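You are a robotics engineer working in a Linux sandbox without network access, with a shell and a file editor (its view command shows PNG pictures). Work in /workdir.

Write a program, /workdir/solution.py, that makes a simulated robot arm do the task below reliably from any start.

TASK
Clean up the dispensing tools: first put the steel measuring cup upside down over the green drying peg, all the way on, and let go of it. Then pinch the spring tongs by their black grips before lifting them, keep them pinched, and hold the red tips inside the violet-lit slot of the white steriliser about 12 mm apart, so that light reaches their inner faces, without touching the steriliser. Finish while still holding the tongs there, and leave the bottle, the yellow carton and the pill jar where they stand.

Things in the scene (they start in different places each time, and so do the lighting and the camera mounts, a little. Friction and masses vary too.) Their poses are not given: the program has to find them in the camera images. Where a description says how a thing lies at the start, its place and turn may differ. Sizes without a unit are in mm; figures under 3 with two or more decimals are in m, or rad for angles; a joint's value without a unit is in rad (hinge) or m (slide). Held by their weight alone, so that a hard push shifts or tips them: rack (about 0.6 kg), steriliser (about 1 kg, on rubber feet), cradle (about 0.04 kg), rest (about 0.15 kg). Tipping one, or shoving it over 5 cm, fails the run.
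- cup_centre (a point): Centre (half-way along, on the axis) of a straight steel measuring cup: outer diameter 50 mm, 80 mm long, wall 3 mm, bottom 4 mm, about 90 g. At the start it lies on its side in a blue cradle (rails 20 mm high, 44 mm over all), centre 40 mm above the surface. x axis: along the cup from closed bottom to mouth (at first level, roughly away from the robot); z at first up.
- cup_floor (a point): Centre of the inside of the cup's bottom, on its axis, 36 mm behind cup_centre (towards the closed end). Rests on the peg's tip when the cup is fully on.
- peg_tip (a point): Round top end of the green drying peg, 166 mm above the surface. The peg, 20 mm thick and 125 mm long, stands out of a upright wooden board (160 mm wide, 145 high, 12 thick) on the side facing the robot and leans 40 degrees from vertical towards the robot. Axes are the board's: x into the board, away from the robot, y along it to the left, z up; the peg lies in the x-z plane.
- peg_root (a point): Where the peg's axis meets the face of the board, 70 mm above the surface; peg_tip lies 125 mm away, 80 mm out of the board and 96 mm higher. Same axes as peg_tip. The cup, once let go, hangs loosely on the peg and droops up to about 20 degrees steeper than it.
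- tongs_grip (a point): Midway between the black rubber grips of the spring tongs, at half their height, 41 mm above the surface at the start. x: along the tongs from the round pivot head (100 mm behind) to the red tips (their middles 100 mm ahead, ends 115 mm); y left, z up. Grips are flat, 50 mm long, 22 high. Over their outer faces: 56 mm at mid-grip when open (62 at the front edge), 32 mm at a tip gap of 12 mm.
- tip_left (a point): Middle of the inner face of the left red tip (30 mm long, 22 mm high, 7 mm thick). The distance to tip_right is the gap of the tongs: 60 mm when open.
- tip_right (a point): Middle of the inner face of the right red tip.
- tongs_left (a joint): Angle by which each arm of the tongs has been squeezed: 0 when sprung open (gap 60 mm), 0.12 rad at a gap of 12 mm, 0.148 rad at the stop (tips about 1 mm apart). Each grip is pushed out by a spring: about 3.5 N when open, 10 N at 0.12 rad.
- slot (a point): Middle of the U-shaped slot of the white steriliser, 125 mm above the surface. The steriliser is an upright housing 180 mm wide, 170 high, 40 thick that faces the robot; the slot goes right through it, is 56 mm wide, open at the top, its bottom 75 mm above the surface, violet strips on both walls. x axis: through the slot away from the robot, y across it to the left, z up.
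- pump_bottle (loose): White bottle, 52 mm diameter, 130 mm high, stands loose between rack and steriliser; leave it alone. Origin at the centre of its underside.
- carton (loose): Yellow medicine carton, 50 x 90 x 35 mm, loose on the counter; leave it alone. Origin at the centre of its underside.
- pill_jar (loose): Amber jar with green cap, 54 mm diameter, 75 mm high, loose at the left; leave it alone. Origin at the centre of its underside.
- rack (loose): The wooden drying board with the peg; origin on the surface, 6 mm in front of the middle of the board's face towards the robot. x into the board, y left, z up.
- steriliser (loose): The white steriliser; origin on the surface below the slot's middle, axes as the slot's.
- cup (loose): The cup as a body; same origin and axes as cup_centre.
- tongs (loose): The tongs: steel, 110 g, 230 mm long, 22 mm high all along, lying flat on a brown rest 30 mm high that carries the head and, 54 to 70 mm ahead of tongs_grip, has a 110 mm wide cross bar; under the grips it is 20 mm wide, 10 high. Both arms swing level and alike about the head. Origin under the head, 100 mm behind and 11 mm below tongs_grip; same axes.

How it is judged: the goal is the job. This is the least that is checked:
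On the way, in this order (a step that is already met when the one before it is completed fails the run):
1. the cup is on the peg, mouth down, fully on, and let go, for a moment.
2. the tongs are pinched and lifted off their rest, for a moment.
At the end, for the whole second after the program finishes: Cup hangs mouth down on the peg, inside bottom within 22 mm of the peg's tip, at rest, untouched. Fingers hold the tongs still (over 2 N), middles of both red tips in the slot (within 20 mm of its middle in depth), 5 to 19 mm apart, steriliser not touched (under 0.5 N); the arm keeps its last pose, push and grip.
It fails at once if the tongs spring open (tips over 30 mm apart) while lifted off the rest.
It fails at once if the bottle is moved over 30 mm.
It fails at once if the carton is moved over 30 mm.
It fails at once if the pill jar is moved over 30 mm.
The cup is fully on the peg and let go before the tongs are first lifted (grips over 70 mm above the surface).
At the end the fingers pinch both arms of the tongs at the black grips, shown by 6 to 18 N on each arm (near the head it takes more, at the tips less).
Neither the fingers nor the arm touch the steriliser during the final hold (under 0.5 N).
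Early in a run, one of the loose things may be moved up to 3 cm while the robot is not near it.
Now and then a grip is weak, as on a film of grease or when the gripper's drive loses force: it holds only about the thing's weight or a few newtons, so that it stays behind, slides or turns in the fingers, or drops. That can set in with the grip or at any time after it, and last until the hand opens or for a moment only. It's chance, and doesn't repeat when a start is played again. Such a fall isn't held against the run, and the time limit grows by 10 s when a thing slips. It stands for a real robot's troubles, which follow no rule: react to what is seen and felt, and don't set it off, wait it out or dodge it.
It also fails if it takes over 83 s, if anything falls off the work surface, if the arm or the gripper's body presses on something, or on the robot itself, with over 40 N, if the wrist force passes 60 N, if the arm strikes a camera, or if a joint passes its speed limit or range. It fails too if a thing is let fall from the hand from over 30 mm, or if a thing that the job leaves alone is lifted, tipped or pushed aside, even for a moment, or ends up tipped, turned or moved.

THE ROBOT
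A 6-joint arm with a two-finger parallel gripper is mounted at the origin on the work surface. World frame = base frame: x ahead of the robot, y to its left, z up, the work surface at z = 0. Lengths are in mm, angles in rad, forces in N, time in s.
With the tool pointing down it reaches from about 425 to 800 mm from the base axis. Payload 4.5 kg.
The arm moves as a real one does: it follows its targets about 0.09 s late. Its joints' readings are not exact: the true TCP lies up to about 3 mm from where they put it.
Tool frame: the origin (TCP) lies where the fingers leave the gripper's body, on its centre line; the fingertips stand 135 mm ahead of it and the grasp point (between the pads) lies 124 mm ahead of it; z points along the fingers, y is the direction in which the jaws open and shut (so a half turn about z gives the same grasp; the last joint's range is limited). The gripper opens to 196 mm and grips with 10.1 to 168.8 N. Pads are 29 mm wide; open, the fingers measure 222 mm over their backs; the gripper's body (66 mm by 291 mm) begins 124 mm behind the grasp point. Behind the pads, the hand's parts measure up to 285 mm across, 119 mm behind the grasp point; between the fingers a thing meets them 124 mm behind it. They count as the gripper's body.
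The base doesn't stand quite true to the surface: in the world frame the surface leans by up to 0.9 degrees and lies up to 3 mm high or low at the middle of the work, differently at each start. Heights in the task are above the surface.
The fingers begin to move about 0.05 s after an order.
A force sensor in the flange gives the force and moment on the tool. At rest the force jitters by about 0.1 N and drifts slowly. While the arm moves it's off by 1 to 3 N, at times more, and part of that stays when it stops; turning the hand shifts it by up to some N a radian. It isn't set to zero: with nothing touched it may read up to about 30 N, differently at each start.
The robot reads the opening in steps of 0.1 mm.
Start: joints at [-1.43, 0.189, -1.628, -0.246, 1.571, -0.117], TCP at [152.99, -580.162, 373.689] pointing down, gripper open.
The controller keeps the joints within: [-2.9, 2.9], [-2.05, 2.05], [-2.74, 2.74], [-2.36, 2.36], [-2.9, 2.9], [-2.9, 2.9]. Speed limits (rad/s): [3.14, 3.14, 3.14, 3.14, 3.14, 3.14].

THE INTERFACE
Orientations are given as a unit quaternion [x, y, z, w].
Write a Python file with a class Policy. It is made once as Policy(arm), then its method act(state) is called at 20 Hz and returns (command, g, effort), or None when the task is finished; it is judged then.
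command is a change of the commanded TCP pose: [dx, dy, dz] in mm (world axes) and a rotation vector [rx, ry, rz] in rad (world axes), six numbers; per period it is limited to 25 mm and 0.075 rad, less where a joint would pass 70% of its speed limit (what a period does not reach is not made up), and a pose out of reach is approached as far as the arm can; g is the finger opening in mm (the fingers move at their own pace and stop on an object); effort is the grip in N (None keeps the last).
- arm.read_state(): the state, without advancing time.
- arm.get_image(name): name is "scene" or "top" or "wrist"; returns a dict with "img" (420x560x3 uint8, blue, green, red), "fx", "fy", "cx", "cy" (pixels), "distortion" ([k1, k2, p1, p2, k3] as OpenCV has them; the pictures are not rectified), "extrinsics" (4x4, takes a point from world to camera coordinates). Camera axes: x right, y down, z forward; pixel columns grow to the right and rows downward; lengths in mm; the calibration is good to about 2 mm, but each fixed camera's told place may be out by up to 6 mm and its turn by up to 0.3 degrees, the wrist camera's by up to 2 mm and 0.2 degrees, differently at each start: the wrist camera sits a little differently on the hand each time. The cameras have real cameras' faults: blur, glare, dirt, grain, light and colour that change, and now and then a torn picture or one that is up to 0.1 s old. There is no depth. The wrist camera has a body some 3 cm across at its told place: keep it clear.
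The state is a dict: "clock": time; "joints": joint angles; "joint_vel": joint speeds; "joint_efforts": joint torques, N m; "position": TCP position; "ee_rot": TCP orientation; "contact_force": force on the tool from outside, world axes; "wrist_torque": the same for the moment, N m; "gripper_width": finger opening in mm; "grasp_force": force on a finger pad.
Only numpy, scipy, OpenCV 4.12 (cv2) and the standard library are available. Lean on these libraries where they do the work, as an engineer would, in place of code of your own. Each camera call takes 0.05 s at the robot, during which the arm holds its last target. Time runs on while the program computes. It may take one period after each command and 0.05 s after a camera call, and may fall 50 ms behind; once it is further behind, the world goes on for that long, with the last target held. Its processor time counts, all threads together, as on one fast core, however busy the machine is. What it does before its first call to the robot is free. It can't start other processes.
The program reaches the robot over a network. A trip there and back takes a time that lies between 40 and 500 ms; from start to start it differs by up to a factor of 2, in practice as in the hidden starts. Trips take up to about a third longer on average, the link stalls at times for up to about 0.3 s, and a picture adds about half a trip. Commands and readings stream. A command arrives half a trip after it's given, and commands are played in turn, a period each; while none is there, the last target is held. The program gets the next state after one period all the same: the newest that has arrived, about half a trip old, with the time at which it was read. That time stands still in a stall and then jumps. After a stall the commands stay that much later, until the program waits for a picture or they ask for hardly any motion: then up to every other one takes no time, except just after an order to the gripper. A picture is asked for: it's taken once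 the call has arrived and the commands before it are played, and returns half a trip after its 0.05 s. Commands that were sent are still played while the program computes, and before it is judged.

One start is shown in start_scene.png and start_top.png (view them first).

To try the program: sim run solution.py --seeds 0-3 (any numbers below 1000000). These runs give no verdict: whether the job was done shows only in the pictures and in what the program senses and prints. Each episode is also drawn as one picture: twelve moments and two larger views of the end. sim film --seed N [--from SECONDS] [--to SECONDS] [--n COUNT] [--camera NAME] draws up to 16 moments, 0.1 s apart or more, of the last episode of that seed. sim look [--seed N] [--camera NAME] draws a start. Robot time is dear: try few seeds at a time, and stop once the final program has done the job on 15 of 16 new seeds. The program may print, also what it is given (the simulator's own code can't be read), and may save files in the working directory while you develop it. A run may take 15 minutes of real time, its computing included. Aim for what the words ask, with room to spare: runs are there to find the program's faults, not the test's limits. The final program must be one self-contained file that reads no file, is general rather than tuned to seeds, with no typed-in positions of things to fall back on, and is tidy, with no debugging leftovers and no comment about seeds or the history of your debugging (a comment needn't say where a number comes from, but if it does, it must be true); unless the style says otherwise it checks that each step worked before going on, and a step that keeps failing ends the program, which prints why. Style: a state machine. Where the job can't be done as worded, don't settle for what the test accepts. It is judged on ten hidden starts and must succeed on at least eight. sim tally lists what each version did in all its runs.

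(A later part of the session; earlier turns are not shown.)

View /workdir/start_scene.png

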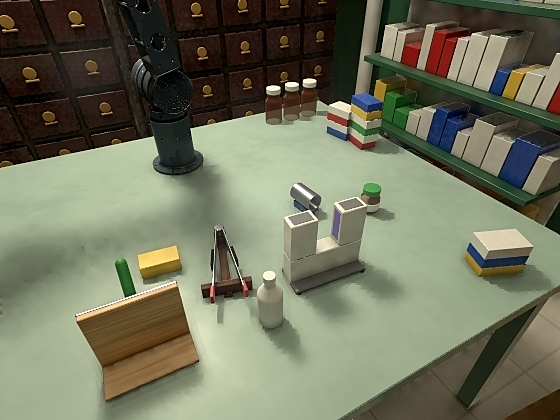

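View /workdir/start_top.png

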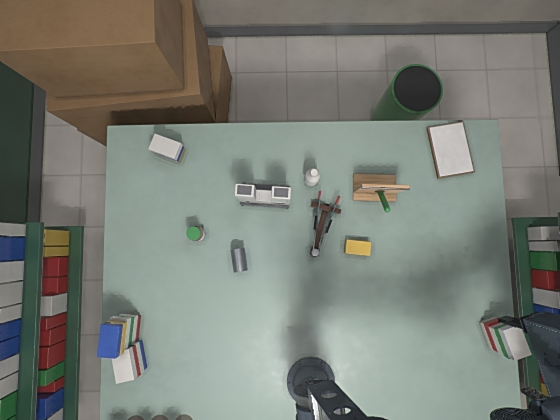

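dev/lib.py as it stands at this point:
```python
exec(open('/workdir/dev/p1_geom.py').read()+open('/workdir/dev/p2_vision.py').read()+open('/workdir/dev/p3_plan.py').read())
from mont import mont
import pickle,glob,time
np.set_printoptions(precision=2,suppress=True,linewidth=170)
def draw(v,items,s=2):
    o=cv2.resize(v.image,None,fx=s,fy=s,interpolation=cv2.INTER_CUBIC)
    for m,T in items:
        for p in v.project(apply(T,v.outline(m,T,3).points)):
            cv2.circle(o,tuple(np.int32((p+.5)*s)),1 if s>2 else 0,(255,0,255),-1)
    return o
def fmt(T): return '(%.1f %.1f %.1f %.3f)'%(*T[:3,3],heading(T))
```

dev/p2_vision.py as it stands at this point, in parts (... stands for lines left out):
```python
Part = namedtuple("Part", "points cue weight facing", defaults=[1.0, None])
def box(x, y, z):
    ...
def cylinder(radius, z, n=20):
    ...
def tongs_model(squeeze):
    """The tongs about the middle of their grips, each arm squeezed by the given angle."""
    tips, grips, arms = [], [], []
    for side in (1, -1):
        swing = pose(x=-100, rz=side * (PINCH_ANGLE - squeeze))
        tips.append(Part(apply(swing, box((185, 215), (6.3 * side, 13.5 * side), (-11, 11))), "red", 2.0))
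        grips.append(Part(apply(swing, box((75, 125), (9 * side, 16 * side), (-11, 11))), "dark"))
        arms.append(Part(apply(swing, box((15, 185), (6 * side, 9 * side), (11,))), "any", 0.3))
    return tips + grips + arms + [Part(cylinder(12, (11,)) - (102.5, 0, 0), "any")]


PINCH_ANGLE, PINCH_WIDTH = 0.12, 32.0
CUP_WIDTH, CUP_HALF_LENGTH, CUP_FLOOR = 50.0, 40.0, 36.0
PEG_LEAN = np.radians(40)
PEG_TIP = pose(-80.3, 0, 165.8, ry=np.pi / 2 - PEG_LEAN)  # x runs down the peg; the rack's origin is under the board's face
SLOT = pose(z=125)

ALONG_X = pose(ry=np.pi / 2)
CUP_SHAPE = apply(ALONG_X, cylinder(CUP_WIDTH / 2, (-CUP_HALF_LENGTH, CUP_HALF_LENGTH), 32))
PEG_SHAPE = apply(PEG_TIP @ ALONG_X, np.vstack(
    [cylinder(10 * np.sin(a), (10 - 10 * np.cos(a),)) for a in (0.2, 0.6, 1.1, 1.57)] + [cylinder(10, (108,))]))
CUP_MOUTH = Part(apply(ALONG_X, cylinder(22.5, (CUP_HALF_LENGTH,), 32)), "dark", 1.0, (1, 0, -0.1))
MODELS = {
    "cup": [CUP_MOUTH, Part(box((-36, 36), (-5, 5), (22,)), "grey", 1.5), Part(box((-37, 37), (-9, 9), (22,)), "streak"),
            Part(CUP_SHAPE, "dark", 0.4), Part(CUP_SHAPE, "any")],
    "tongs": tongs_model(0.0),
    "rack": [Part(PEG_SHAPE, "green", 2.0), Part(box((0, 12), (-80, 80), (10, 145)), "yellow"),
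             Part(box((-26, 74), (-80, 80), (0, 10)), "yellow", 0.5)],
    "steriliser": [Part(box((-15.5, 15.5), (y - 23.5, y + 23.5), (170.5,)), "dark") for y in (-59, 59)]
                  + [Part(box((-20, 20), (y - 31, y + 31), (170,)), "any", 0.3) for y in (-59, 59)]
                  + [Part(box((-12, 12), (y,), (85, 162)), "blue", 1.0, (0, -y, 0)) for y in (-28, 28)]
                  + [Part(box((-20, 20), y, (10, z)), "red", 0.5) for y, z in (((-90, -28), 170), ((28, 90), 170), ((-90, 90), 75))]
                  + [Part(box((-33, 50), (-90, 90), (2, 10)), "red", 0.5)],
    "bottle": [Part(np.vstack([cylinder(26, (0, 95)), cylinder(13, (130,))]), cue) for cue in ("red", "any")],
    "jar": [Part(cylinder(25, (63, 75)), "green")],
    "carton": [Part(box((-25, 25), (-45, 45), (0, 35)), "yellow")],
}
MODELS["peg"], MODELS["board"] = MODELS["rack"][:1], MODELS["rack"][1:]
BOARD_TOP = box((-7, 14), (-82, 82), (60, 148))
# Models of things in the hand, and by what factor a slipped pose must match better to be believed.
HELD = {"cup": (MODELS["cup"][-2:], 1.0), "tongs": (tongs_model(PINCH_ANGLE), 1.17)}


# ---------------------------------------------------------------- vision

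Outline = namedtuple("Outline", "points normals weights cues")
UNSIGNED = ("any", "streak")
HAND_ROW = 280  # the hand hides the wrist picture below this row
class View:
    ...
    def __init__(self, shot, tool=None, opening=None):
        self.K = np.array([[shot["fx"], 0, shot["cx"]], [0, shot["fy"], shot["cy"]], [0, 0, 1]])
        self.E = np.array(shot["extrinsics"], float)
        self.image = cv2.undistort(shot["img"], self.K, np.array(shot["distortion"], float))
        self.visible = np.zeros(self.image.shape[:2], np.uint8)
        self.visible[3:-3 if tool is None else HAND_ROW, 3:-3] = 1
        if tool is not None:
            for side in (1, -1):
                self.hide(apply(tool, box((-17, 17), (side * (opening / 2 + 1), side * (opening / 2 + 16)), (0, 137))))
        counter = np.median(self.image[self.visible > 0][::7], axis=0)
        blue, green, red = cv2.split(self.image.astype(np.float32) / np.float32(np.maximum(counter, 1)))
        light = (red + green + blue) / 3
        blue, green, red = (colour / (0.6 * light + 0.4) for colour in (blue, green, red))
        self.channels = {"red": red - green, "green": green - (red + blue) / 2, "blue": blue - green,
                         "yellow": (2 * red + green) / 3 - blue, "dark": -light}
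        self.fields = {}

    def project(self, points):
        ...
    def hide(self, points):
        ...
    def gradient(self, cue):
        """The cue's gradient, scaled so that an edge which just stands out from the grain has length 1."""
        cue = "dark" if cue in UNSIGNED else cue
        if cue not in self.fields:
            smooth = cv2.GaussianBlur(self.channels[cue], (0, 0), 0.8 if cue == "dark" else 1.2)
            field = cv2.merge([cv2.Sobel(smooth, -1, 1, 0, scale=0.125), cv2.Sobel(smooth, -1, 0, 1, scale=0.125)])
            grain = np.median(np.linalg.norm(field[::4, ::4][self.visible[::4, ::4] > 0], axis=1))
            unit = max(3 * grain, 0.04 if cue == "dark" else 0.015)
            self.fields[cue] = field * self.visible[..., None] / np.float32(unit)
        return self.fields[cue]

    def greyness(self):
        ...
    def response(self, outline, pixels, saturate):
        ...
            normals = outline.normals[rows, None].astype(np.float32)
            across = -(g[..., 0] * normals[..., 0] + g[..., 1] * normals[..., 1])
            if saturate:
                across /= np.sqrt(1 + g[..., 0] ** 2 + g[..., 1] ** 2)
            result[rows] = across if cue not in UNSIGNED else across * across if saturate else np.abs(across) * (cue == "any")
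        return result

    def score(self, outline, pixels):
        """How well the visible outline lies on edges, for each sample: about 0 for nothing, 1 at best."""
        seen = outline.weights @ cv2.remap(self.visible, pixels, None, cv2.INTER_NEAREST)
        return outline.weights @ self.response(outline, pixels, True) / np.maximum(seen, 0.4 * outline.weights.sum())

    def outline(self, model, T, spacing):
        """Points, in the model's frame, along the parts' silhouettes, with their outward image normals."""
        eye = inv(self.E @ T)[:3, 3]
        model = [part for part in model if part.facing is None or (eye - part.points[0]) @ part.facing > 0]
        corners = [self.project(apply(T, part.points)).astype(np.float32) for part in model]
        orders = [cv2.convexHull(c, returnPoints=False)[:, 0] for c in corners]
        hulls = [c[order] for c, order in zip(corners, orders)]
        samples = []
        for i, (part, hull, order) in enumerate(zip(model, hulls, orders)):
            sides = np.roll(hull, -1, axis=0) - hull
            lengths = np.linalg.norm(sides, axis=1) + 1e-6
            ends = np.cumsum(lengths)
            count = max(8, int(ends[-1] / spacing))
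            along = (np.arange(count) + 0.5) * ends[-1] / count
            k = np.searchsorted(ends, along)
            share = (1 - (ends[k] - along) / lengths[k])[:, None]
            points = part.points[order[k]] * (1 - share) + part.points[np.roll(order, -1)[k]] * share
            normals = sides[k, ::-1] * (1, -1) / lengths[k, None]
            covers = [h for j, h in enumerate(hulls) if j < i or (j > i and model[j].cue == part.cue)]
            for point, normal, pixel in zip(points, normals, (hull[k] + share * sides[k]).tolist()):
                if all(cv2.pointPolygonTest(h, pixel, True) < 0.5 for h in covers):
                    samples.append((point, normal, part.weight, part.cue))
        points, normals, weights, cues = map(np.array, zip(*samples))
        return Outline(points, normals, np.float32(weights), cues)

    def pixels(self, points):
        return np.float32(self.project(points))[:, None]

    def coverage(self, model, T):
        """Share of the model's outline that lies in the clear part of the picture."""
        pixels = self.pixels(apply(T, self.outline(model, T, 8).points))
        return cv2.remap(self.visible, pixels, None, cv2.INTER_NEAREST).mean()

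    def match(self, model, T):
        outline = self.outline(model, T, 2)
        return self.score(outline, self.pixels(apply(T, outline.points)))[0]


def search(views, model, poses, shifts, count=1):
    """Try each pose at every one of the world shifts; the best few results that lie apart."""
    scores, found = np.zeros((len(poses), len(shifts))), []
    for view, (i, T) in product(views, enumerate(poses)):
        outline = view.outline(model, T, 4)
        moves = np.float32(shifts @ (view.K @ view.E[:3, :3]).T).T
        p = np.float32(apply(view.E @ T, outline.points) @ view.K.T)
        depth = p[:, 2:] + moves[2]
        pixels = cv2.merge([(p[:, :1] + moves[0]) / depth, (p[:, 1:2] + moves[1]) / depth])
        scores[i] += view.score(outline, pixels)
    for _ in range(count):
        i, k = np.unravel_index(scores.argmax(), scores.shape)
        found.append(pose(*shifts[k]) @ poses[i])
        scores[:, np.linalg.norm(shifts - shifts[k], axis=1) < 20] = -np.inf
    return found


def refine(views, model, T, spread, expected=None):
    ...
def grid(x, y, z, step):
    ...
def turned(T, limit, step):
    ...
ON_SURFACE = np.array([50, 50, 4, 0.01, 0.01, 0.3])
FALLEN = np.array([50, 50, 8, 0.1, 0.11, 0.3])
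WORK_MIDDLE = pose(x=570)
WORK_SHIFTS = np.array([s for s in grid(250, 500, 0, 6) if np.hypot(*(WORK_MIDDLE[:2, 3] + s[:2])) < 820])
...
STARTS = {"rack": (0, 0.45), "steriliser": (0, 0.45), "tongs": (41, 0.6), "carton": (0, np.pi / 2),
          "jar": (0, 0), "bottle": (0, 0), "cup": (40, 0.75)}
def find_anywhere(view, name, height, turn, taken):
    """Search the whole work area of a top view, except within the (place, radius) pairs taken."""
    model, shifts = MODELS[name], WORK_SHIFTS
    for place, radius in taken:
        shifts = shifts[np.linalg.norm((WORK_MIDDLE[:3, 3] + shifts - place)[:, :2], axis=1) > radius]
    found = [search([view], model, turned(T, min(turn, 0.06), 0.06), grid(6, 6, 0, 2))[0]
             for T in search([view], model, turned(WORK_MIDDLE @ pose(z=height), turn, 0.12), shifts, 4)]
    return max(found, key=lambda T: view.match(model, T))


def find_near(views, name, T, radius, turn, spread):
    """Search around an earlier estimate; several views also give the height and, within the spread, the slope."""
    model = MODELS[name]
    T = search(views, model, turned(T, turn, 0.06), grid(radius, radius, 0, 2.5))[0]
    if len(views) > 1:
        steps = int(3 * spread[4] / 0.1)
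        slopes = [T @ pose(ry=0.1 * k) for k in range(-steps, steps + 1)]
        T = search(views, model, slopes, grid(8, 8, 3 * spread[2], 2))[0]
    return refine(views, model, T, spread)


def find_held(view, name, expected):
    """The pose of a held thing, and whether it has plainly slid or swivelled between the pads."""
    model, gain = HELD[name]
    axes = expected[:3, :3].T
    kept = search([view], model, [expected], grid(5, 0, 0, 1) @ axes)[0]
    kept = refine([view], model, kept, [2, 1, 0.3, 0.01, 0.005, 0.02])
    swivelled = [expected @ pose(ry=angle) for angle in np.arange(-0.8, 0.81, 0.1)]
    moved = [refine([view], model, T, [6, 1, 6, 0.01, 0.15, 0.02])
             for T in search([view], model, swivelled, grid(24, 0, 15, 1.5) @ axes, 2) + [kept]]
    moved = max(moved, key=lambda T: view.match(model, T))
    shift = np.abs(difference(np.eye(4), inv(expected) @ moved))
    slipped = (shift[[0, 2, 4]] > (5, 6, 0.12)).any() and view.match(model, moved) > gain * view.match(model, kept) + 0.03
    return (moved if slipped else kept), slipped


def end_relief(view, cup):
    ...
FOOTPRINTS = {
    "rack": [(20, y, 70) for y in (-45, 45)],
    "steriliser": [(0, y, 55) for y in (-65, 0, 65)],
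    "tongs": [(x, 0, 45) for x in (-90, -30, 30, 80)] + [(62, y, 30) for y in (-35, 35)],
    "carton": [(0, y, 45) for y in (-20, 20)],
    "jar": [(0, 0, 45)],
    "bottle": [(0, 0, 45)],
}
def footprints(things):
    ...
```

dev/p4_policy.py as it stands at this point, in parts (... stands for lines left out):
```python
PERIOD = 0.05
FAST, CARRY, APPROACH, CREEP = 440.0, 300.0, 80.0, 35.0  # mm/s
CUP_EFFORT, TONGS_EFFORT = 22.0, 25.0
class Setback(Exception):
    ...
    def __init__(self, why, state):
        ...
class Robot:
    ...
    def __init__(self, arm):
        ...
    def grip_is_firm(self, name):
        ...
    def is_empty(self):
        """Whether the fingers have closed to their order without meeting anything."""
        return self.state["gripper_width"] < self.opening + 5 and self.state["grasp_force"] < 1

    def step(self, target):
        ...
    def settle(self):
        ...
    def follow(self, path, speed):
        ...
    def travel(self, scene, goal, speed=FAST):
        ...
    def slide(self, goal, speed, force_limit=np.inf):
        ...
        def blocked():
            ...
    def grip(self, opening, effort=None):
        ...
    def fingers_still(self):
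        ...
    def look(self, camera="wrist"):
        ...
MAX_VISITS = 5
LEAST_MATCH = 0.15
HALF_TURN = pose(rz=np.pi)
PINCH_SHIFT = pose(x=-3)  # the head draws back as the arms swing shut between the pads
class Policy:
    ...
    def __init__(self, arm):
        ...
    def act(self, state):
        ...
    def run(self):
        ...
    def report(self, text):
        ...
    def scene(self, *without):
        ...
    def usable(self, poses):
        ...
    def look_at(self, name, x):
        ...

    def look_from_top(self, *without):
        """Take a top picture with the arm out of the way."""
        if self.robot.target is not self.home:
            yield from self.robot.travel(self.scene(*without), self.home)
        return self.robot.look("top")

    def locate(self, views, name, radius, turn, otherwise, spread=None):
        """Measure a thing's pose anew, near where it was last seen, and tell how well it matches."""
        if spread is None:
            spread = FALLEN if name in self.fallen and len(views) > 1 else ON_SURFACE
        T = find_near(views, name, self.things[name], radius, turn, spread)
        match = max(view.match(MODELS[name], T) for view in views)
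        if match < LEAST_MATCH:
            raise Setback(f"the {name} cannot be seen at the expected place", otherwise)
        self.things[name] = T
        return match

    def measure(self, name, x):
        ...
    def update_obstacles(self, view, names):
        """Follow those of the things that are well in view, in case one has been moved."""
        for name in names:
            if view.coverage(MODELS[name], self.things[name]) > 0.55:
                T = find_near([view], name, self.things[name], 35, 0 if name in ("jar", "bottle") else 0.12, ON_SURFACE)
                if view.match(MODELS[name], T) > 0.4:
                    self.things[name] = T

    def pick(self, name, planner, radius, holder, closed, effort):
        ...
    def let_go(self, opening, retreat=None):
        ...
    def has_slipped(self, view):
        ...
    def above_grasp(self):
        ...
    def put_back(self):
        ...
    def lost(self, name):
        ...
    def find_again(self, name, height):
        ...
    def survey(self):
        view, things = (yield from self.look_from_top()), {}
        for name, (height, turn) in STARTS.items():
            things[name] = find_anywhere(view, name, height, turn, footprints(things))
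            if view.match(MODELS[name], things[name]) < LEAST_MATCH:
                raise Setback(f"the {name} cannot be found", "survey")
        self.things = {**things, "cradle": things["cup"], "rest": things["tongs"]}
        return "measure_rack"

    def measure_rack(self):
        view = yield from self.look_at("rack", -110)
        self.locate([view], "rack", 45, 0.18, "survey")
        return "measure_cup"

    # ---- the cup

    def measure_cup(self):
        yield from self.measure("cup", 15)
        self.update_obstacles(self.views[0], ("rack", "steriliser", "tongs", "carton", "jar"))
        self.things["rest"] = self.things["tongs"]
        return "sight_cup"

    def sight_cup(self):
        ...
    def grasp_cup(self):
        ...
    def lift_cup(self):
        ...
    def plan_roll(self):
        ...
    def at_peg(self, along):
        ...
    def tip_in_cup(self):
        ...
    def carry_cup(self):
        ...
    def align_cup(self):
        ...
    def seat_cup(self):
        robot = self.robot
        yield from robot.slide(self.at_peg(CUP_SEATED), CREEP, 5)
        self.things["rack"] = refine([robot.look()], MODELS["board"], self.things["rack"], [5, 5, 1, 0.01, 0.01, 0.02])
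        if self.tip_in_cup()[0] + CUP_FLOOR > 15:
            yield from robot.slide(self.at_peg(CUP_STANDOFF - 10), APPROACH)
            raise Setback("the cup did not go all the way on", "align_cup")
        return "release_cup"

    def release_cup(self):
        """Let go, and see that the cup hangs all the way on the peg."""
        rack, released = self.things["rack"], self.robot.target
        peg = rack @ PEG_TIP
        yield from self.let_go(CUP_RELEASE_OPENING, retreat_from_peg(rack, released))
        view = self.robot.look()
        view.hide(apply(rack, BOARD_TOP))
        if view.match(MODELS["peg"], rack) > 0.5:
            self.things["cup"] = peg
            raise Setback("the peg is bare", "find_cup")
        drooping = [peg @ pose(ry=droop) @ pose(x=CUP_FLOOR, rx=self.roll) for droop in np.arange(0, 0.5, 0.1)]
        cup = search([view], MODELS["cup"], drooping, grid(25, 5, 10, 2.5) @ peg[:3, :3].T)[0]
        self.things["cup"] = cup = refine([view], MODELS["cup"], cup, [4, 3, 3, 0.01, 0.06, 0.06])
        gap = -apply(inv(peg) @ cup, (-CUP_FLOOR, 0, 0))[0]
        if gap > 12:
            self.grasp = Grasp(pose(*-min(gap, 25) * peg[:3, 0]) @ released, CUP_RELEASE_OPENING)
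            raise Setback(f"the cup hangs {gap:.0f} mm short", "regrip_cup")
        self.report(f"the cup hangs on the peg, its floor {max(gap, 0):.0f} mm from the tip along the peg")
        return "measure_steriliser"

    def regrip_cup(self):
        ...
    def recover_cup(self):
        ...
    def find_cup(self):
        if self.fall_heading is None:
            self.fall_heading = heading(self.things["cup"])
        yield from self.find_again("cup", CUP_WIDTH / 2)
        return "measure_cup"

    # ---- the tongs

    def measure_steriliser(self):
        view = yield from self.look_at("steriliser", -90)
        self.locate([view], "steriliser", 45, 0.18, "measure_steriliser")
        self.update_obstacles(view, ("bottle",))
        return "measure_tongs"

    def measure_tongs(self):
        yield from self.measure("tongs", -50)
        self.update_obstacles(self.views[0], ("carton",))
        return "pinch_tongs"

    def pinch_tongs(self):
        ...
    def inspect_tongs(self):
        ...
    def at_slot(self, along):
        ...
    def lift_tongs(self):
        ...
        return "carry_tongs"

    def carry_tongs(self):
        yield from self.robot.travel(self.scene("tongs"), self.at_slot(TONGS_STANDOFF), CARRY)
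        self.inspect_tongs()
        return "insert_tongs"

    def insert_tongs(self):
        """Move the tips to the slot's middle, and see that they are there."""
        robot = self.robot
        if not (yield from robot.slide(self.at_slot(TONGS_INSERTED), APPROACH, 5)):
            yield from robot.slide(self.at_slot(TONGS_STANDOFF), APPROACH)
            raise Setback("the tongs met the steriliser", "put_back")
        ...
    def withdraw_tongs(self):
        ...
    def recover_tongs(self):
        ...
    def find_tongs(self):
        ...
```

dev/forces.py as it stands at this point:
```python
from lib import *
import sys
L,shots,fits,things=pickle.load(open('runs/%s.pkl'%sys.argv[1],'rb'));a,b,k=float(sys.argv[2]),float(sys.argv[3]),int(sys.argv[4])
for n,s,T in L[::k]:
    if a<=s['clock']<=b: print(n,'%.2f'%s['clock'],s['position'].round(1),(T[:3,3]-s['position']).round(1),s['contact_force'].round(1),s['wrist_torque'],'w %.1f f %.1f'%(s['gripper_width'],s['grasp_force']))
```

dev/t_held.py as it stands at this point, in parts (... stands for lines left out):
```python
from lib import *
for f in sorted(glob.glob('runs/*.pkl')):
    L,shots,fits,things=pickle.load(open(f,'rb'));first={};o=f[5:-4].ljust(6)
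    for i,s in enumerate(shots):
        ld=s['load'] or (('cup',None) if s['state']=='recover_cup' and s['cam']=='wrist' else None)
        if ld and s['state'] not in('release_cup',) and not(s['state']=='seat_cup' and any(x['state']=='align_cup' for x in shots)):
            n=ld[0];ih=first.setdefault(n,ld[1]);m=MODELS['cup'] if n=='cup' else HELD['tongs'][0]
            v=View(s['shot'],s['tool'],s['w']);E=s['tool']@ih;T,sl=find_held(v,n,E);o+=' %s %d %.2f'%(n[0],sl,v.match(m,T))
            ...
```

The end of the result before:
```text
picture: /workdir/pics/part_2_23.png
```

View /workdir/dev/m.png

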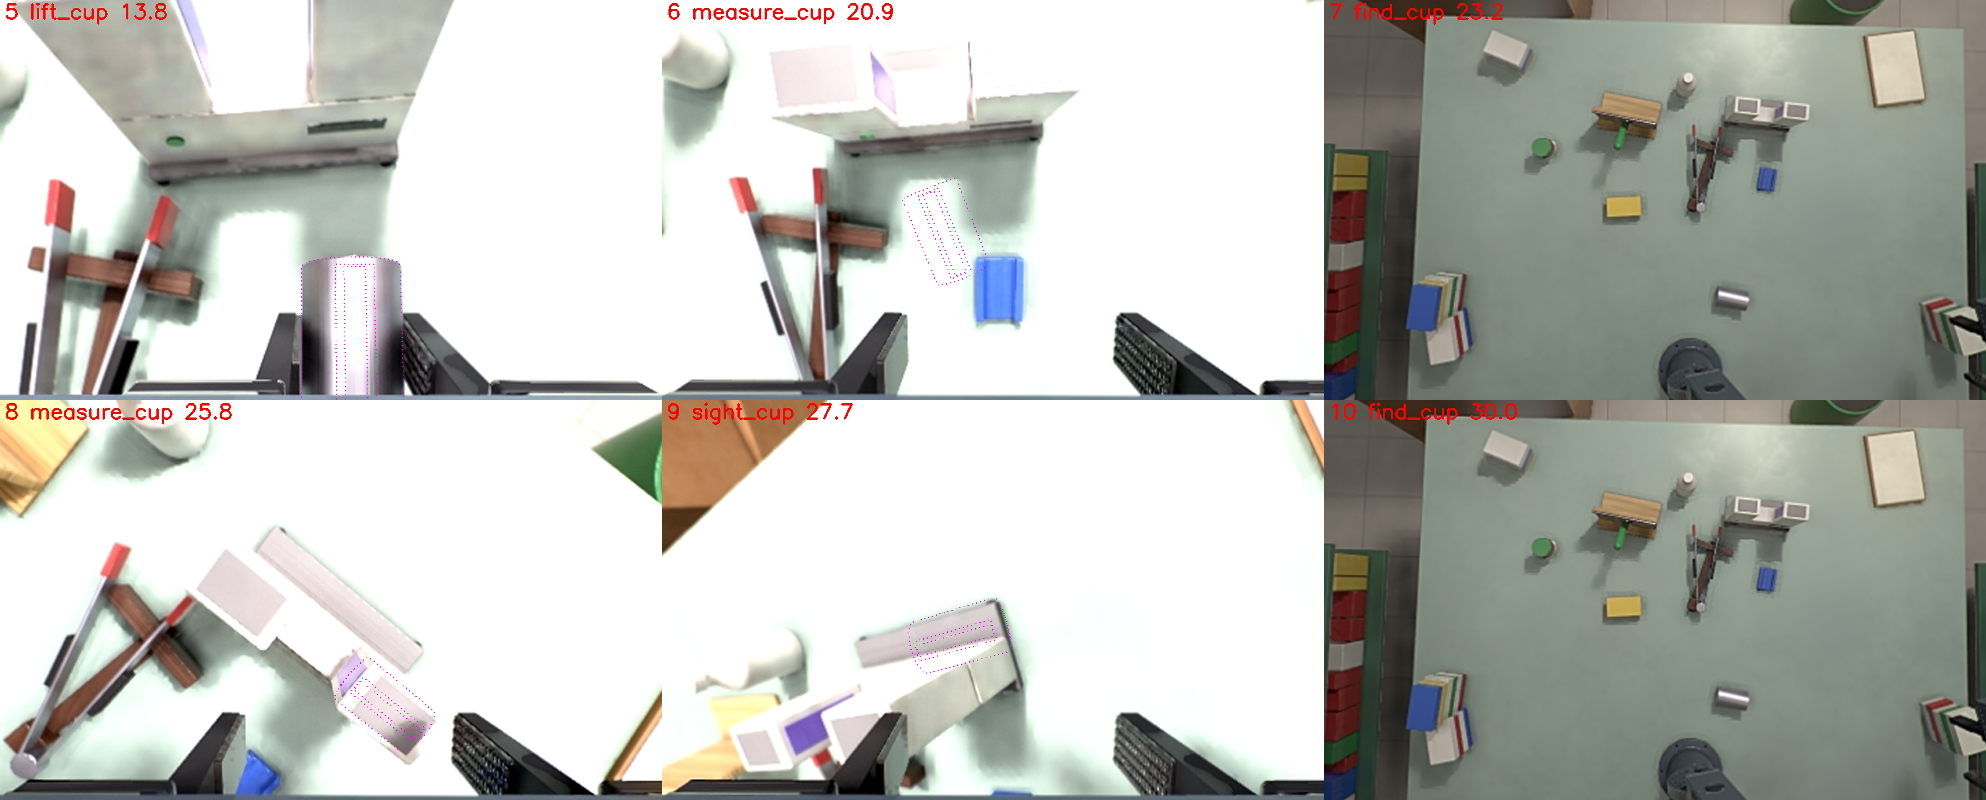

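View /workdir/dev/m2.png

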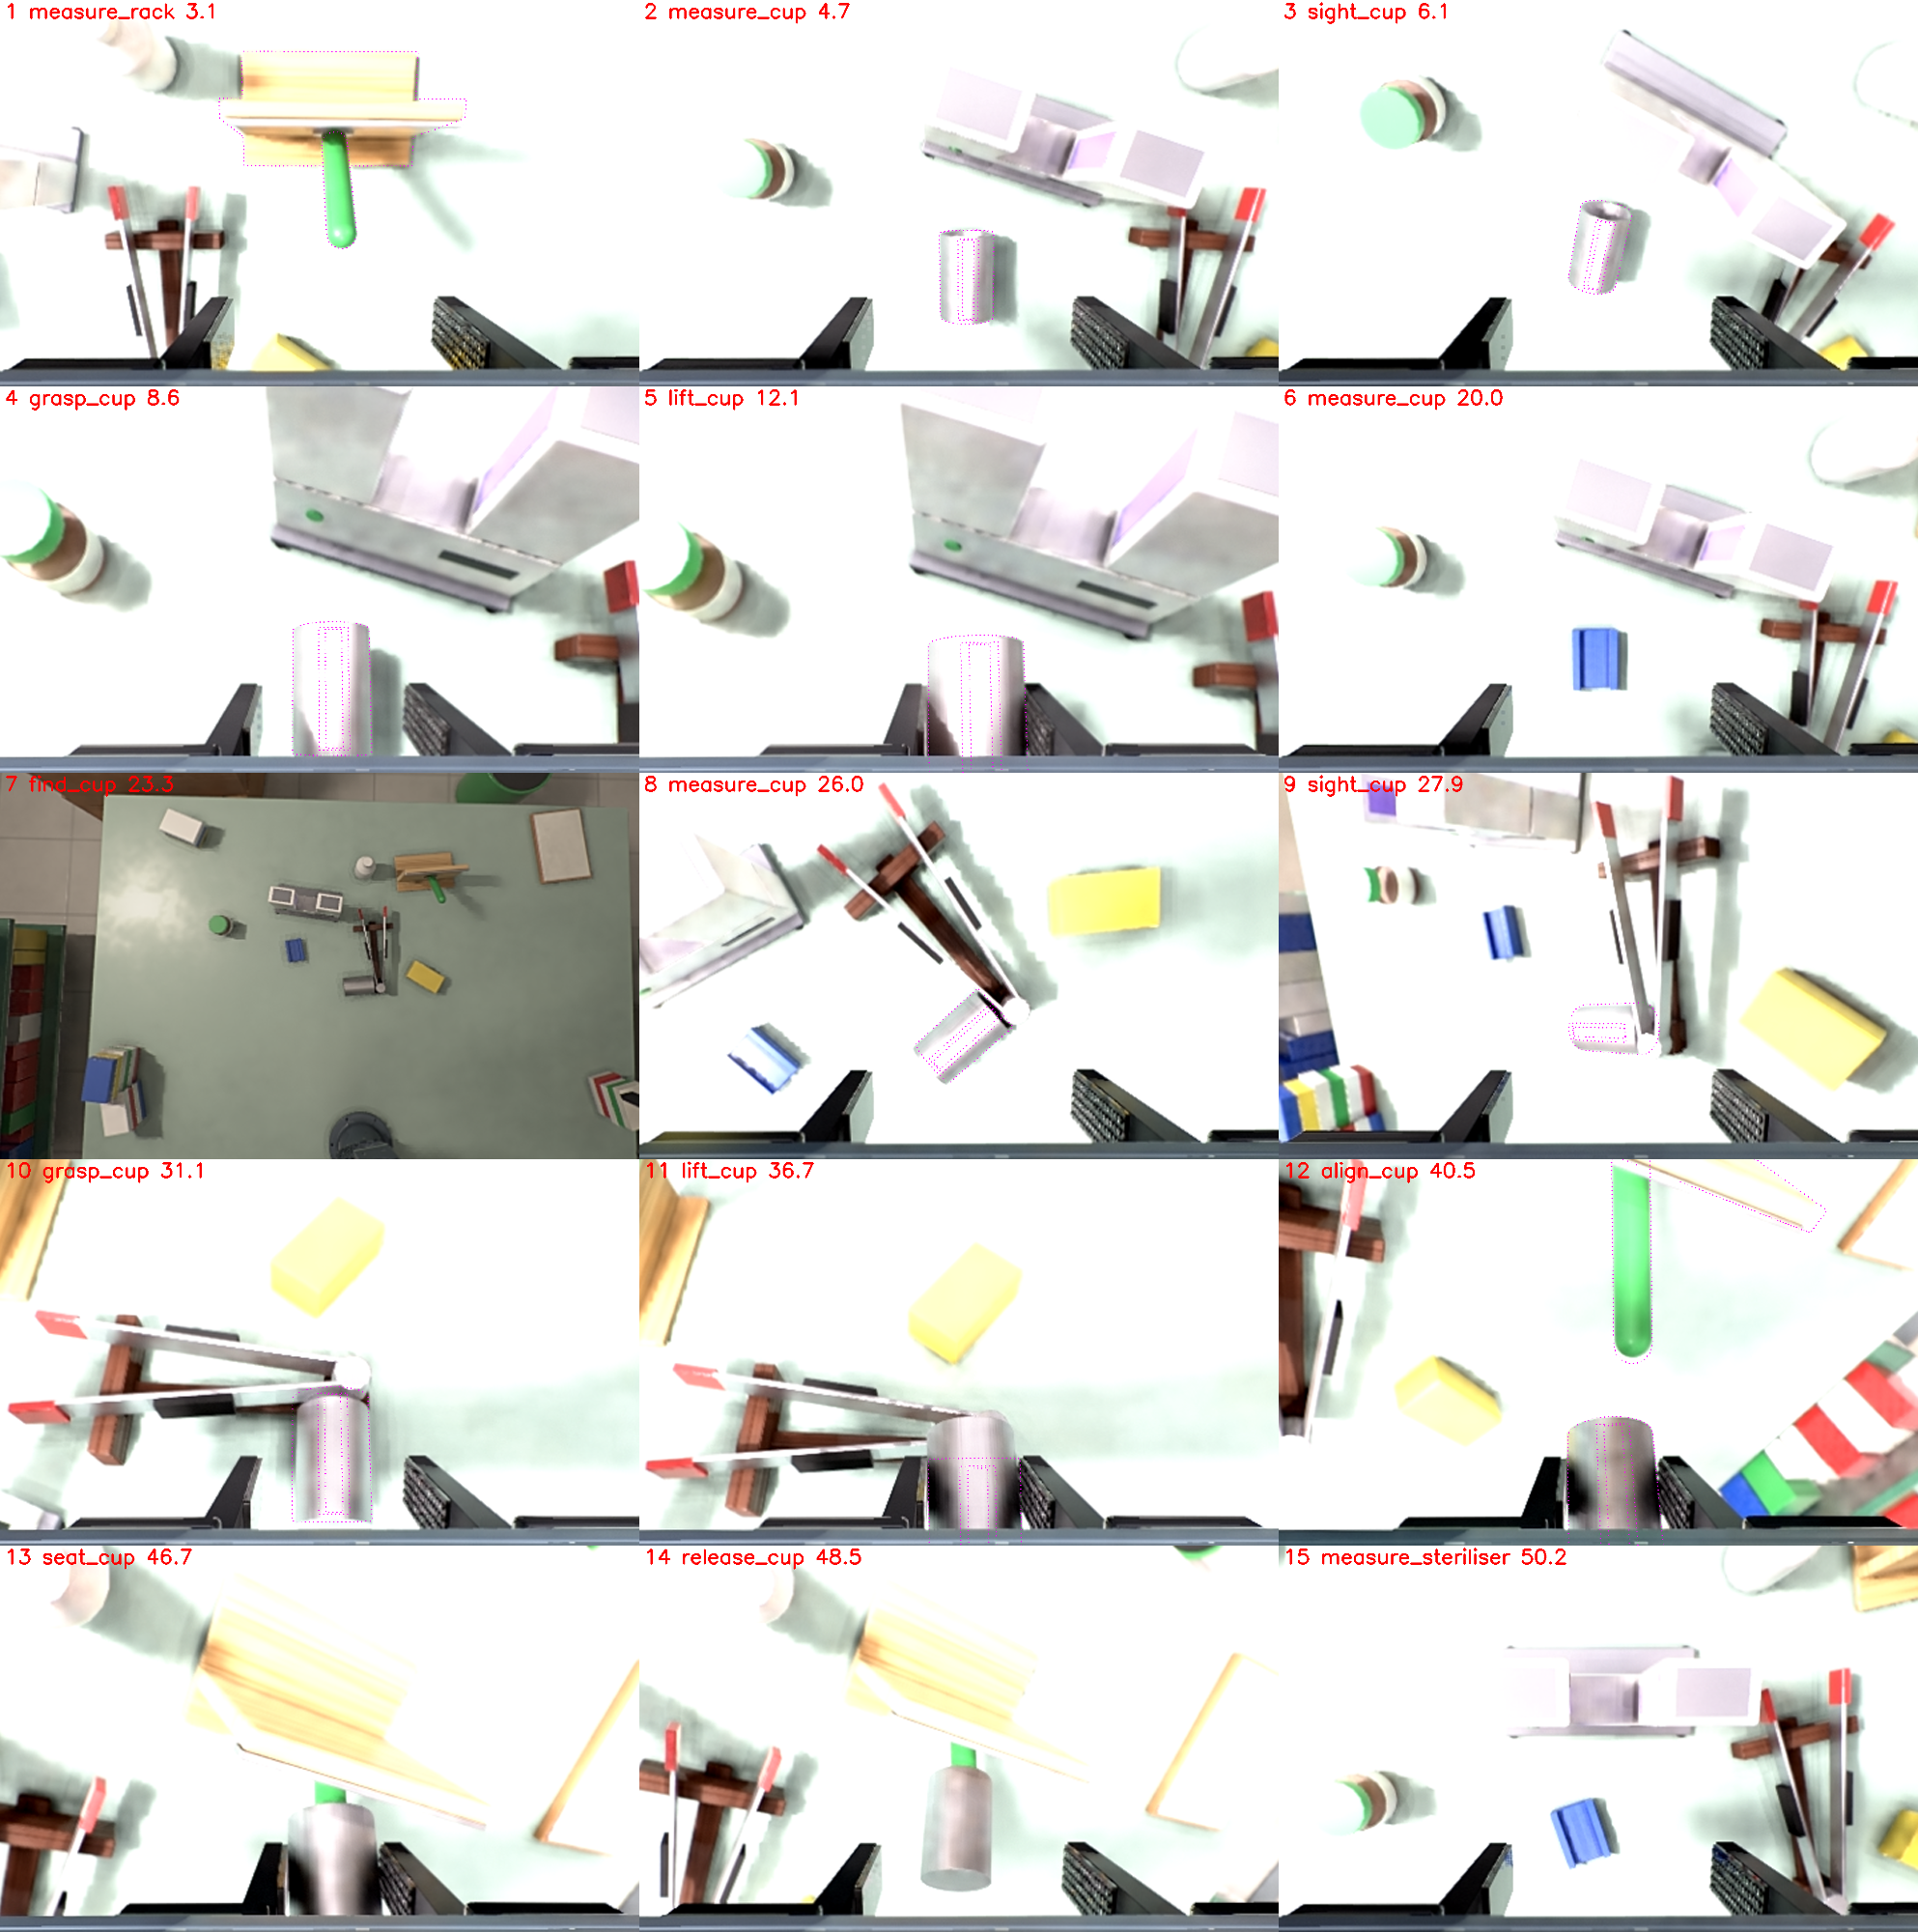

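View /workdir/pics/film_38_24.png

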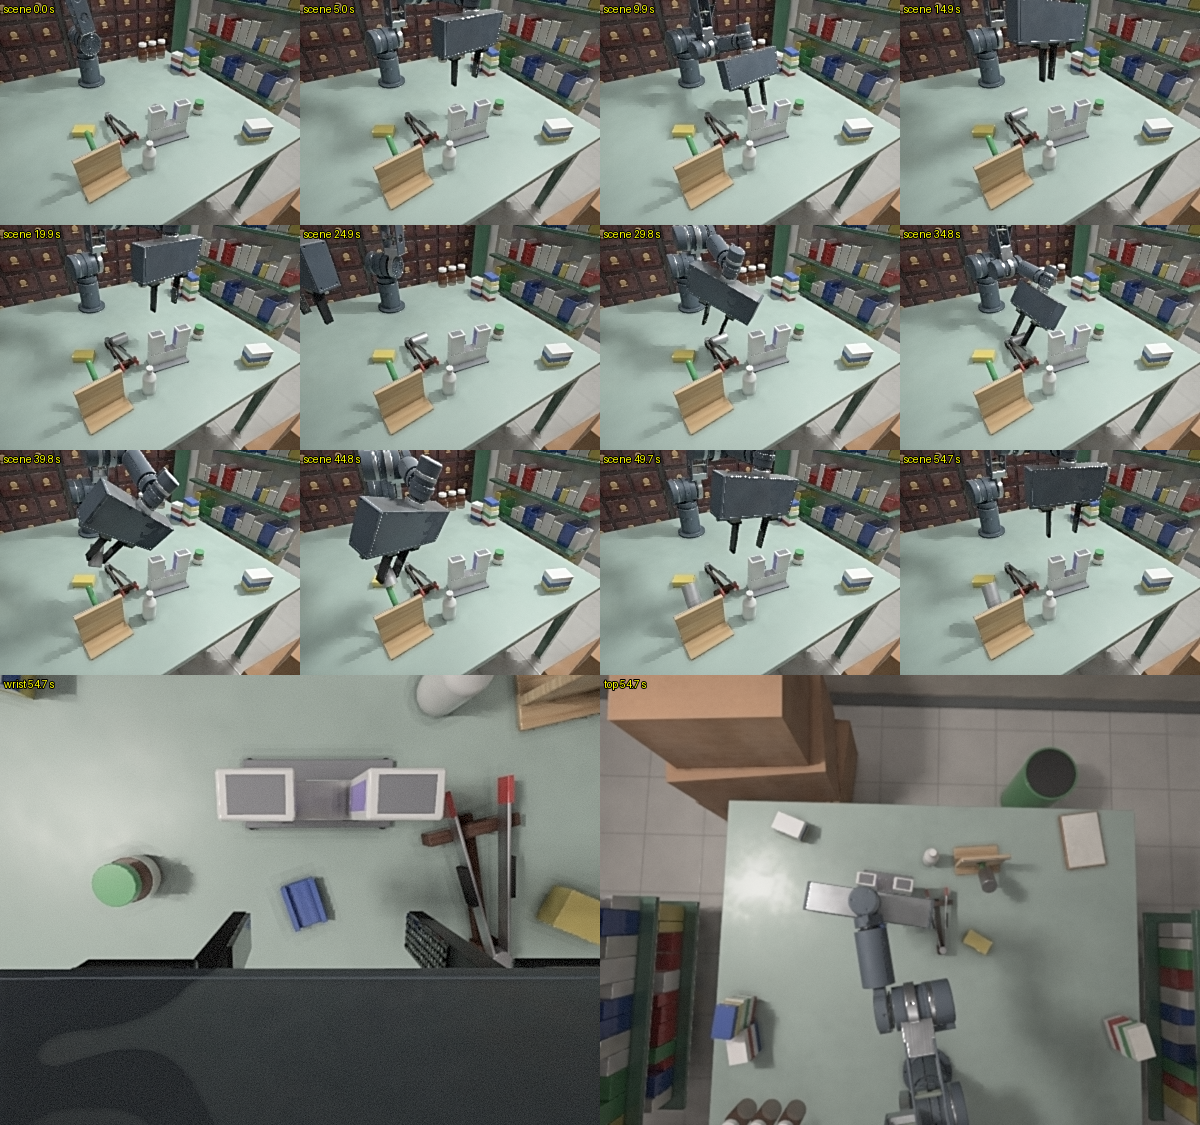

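```bash
cd /workdir/dev; python3 - <<'E'
def sub(s,a,b):
    assert a in s,a
    return s.replace(a,b)
s=open('p2_vision.py').read()
s=sub(s,'''            unit = max(3 * grain, 0.04 if cue == "dark" else 0.015)
''','''            unit = max(3 * grain, (0.04 if cue == "dark" else 0.015) * (1 - 0.7 * self.burnt))
''')
s=sub(s,'''        counter = np.median(self.image[self.visible > 0][::7], axis=0)
''','''        colours = self.image[self.visible > 0][::7]
        counter = np.median(colours, axis=0)
        self.burnt = np.mean(colours[:, 1] > 248)  # in a burnt-out picture even faint edges count
''')
a=s.index("    def score(");b=s.index("    def outline(")
s=s[:a]+'''    def score(self, outline, pixels):
        """How well the outline lies on edges, for each sample: about 0 for nothing, 1 at best."""
        return outline.weights @ self.response(outline, pixels, True) / outline.weights.sum()

'''+s[b:]
a=s.index("    def coverage(");b=s.index("def search(")
s=s[:a]+'''    def coverage(self, model, T):
        """Share of the model's outline that lies in the clear part of the picture."""
        outline = self.outline(model, T, 4)
        seen = cv2.remap(self.visible, self.pixels(apply(T, outline.points)), None, cv2.INTER_NEAREST)
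        return np.average(seen[:, 0], weights=outline.weights)

    def evidence(self, model, T):
        outline = self.outline(model, T, 2)
        return self.score(outline, self.pixels(apply(T, outline.points)))[0]

    def match(self, model, T):
        """The score of that part of the outline which can be seen."""
        return self.evidence(model, T) / max(self.coverage(model, T), 0.4)


'''+s[b:]
s=sub(s,"moved = max(moved, key=lambda T: view.match(model, T))","moved = max(moved, key=lambda T: view.evidence(model, T))")
s=sub(s,"view.match(model, moved) > gain * view.match(model, kept) + 0.03","view.evidence(model, moved) > gain * view.evidence(model, kept) + 0.015")
s=sub(s,"return max(found, key=lambda T: view.match(model, T))","return max(found, key=lambda T: view.evidence(model, T))")
s=sub(s,'''[Part(box((-33, 50), (-90, 90), (2, 10)), "red", 0.5)]''','''[Part(box((-BF, 50), (-90, 90), (2, 10)), cue, 0.5) for cue in ("red", "dark")]'''.replace("BF","40"))
a=s.index("def find_near");b=s.index("def find_held")
s=s[:a]+'''def find_near(views, name, T, radius, turn, spread=ON_SURFACE):
    """Search around an earlier estimate; several views also give the height."""
    model = MODELS[name]
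    T = search(views, model, turned(T, turn, 0.06), grid(radius, radius, 0, 2.5))[0]
    if len(views) > 1:
        T = search(views, model, [T], grid(8, 8, 12, 2))[0]
    return refine(views, model, T, spread)


def find_aslant(views, name, T):
    """The pose of a fallen thing that may lie on top of another, unless the given one fits as well."""
    model = MODELS[name]
    slopes = [T @ pose(ry=slope) for slope in np.arange(-0.4, 0.41, 0.1)]
    aslant = refine(views, model, search(views, model, slopes, grid(10, 10, 24, 2))[0], FALLEN)
    return aslant if sum(v.evidence(model, aslant) - 1.08 * v.evidence(model, T) for v in views) > 0 else T


'''+s[b:]
open('p2_vision.py','w').write(s)
s=open('p4_policy.py').read()
s=sub(s,"otherwise, spread=None):","otherwise, spread=ON_SURFACE):")
s=sub(s,'''        if spread is None:
            spread = FALLEN if name in self.fallen and len(views) > 1 else ON_SURFACE
        T = find_near(views, name, self.things[name], radius, turn, spread)
''','''        T = find_near(views, name, self.things[name], radius, turn, spread)
        if name in self.fallen and len(views) > 1:
            T = find_aslant(views, name, T)
''')
s=sub(s,"else 0.12, ON_SURFACE)","else 0.12)");s=sub(s,"T) > 0.4:","T) > 0.28:")
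s=sub(s,'''        """Whether the fingers have closed to their order without meeting anything."""
        return self.state["gripper_width"] < self.opening + 5 and self.state["grasp_force"] < 1''','''        return self.state["grasp_force"] < 0.5''')
s=sub(s,'search([view], MODELS["cup"], drooping','search([view], CUP_SILHOUETTE, drooping');s=sub(s,'refine([view], MODELS["cup"], cup,','refine([view], CUP_SILHOUETTE, cup,')
open('p4_policy.py','w').write(s)
s=open('p2_vision.py').read()
s=sub(s,'''            Part(CUP_SHAPE, "dark", 0.4), Part(CUP_SHAPE, "any")],''','''            *CUP_SILHOUETTE],''')
s=sub(s,"MODELS = {\n",'CUP_SILHOUETTE = [Part(CUP_SHAPE, "dark", 0.4), Part(CUP_SHAPE, "any")]\nMODELS = {\n');s=sub(s,'MODELS["cup"][-2:]',"CUP_SILHOUETTE")
open('p2_vision.py','w').write(s)
E
cat > t_base.py <<'E'
from lib import *
out=[]
for f in ['2332','3043','13411','6274']:
    L,shots,fits,things=pickle.load(open('runs/%s.pkl'%f,'rb'))
    s=[s for s in shots if s['state']=='measure_steriliser'][0];v=View(s['shot'],s['tool'],s['w']);T=find_near([v],'steriliser',s['things']['steriliser'],45,.18);print(fmt(T),v.match(MODELS['steriliser'],T),v.burnt)
    out.append(draw(v,[(MODELS['steriliser'],T)],3)[100:600,400:1400])
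mont(out,'m.png',2)
E
cat > t_stress.py <<'E'
from lib import *
from multiprocessing import Pool
def burn(shot,level):
    if not level: return shot
    im=shot['img'].astype(np.float32);m=np.median(im[:280,:,1]);k=max(1,level/m) if m<245 else 1
    return {**shot,'img':np.uint8(np.clip(im*k,0,255))}
def one(f):
    L,shots,fits,things=pickle.load(open(f,'rb'));rng=np.random.default_rng(1);R=[];seen=set();done=False
    for k,s in enumerate(shots):
        if s['cam']!='wrist':continue
        if s['state'].startswith(('recover','find','put')):break
        for lev in (0,300,380):
            v=View(burn(s['shot'],lev),s['tool'],s['w'])
            for kk,n,T in fits:
                if kk!=k:continue
                if s['load'] and n in('cup','pinched'):
                    if s['state'] in('release_cup',) or (s['state'],lev,1) in seen:continue
                    seen.add((s['state'],lev,1))
                    nm=s['load'][0];ih=[x['load'][1] for x in shots if x['load'] and x['load'][0]==nm][0];E=s['tool']@ih;T2,sl=find_held(v,nm,E);R.append(('held_'+nm,lev,99*sl,v.match(HELD[nm][0],T2),f[5:-4],k))
                elif s['state'] in('measure_rack','measure_cup','measure_steriliser','measure_tongs','align_cup','insert_tongs') and (s['state'],lev) not in seen:
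                    seen.add((s['state'],lev));r={'align_cup':40,'insert_tongs':15,'measure_cup':60}.get(s['state'],45)
                    T0=pose(*rng.uniform(-.5*r,.5*r,2))@T;T2=find_near([v],n,T0,r,.18);R.append((s['state'],lev,np.linalg.norm((T2-T)[:3,3]),v.match(MODELS[n],T2),f[5:-4],k))
    return R
R=sum(Pool(4).map(one,sorted(glob.glob('runs/*.pkl'))),[])
for key in sorted({r[:2] for r in R}):
    r=[x for x in R if x[:2]==key];print(key,len(r),'min match %.2f med %.2f'%(min(x[3] for x in r),np.median([x[3] for x in r])),'bad',[(x[4],x[5],round(x[2])) for x in r if x[2]>5])
E
export OMP_NUM_THREADS=1; python3 t_base.py; python3 t_stress.py
```

View /workdir/dev/m.png

```text
(642.4 170.5 0.2 -0.116) 0.14813899993896484 0.7633956311839778
(665.0 208.3 0.3 -0.143) 0.6750301718711853 0.2921009849861337
(602.7 179.9 -1.0 0.150) 0.685607373714447 0.0
(683.8 -218.6 -1.6 0.074) 0.44694313406944275 0.8143941201737221
('align_cup', 0) 15 min match 0.79 med 0.94 bad [('2332', 12, 7), ('250', 5, 6)]
('align_cup', 300) 15 min match 0.77 med 0.93 bad [('2332', 12, 7), ('2744', 13, 7)]
('align_cup', 380) 15 min match 0.74 med 0.92 bad [('2332', 12, 7)]
('held_cup', 0) 44 min match 0.43 med 0.79 bad [('15768', 5, 99), ('1790', 4, 99), ('1790', 5, 99), ('2332', 5, 99), ('2332', 12, 99), ('250', 4, 99), ('250', 5, 99), ('2744', 4, 99), ('4053', 4, 99), ('4053', 5, 99), ('6713', 5, 99)]
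('held_cup', 300) 44 min match 0.40 med 0.82 bad [('15768', 5, 99), ('1790', 5, 99), ('2332', 5, 99), ('2332', 12, 99), ('250', 4, 99), ('250', 5, 99), ('2744', 4, 99), ('4053', 4, 99), ('4053', 5, 99), ('4948', 4, 99), ('5186', 11, 99), ('6713', 5, 99)]
('held_cup', 380) 44 min match 0.36 med 0.78 bad [('14177', 4, 99), ('15768', 5, 99), ('1790', 5, 99), ('2332', 5, 99), ('2332', 12, 99), ('250', 4, 99), ('250', 5, 99), ('2744', 4, 99), ('4053', 4, 99), ('4053', 5, 99), ('4948', 4, 99), ('5186', 11, 99), ('6713', 5, 99), ('7779', 4, 99)]
('held_tongs', 0) 54 min match 0.66 med 0.79 bad [('13411', 12, 99), ('15768', 12, 99), ('5186', 17, 99), ('6713', 12, 99), ('6910', 12, 99), ('6910', 14, 99), ('7759', 12, 99), ('7779', 11, 99)]
('held_tongs', 300) 54 min match 0.66 med 0.81 bad [('13411', 12, 99), ('13411', 13, 99), ('15768', 12, 99), ('3370', 13, 99), ('6713', 12, 99), ('6910', 12, 99), ('6910', 14, 99), ('7759', 12, 99), ('7779', 11, 99)]
('held_tongs', 380) 54 min match 0.55 med 0.78 bad [('13411', 12, 99), ('13411', 13, 99), ('3370', 12, 99), ('5688', 12, 99), ('6713', 12, 99), ('6910', 12, 99), ('6910', 14, 99), ('7759', 12, 99), ('7779', 11, 99)]
('insert_tongs', 0) 13 min match 0.63 med 0.67 bad []
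('insert_tongs', 300) 13 min match 0.28 med 0.47 bad []
('insert_tongs', 380) 13 min match 0.15 med 0.26 bad [('4053', 13, 8)]
('measure_cup', 0) 24 min match 0.41 med 0.65 bad []
('measure_cup', 300) 24 min match 0.15 med 0.44 bad []
('measure_cup', 380) 24 min match 0.05 med 0.39 bad []
('measure_rack', 0) 24 min match 0.87 med 0.93 bad []
('measure_rack', 300) 24 min match 0.75 med 0.90 bad []
('measure_rack', 380) 24 min match 0.64 med 0.83 bad []
('measure_steriliser', 0) 18 min match 0.44 med 0.65 bad []
('measure_steriliser', 300) 18 min match 0.29 med 0.48 bad [('13411', 9, 9)]
('measure_steriliser', 380) 18 min match 0.09 med 0.26 bad [('14177', 8, 9), ('2744', 16, 9), ('4053', 8, 7), ('7779', 8, 66)]
('measure_tongs', 0) 18 min match 0.72 med 0.77 bad []
('measure_tongs', 300) 18 min match 0.71 med 0.77 bad []
('measure_tongs', 380) 18 min match 0.69 med 0.74 bad []
```

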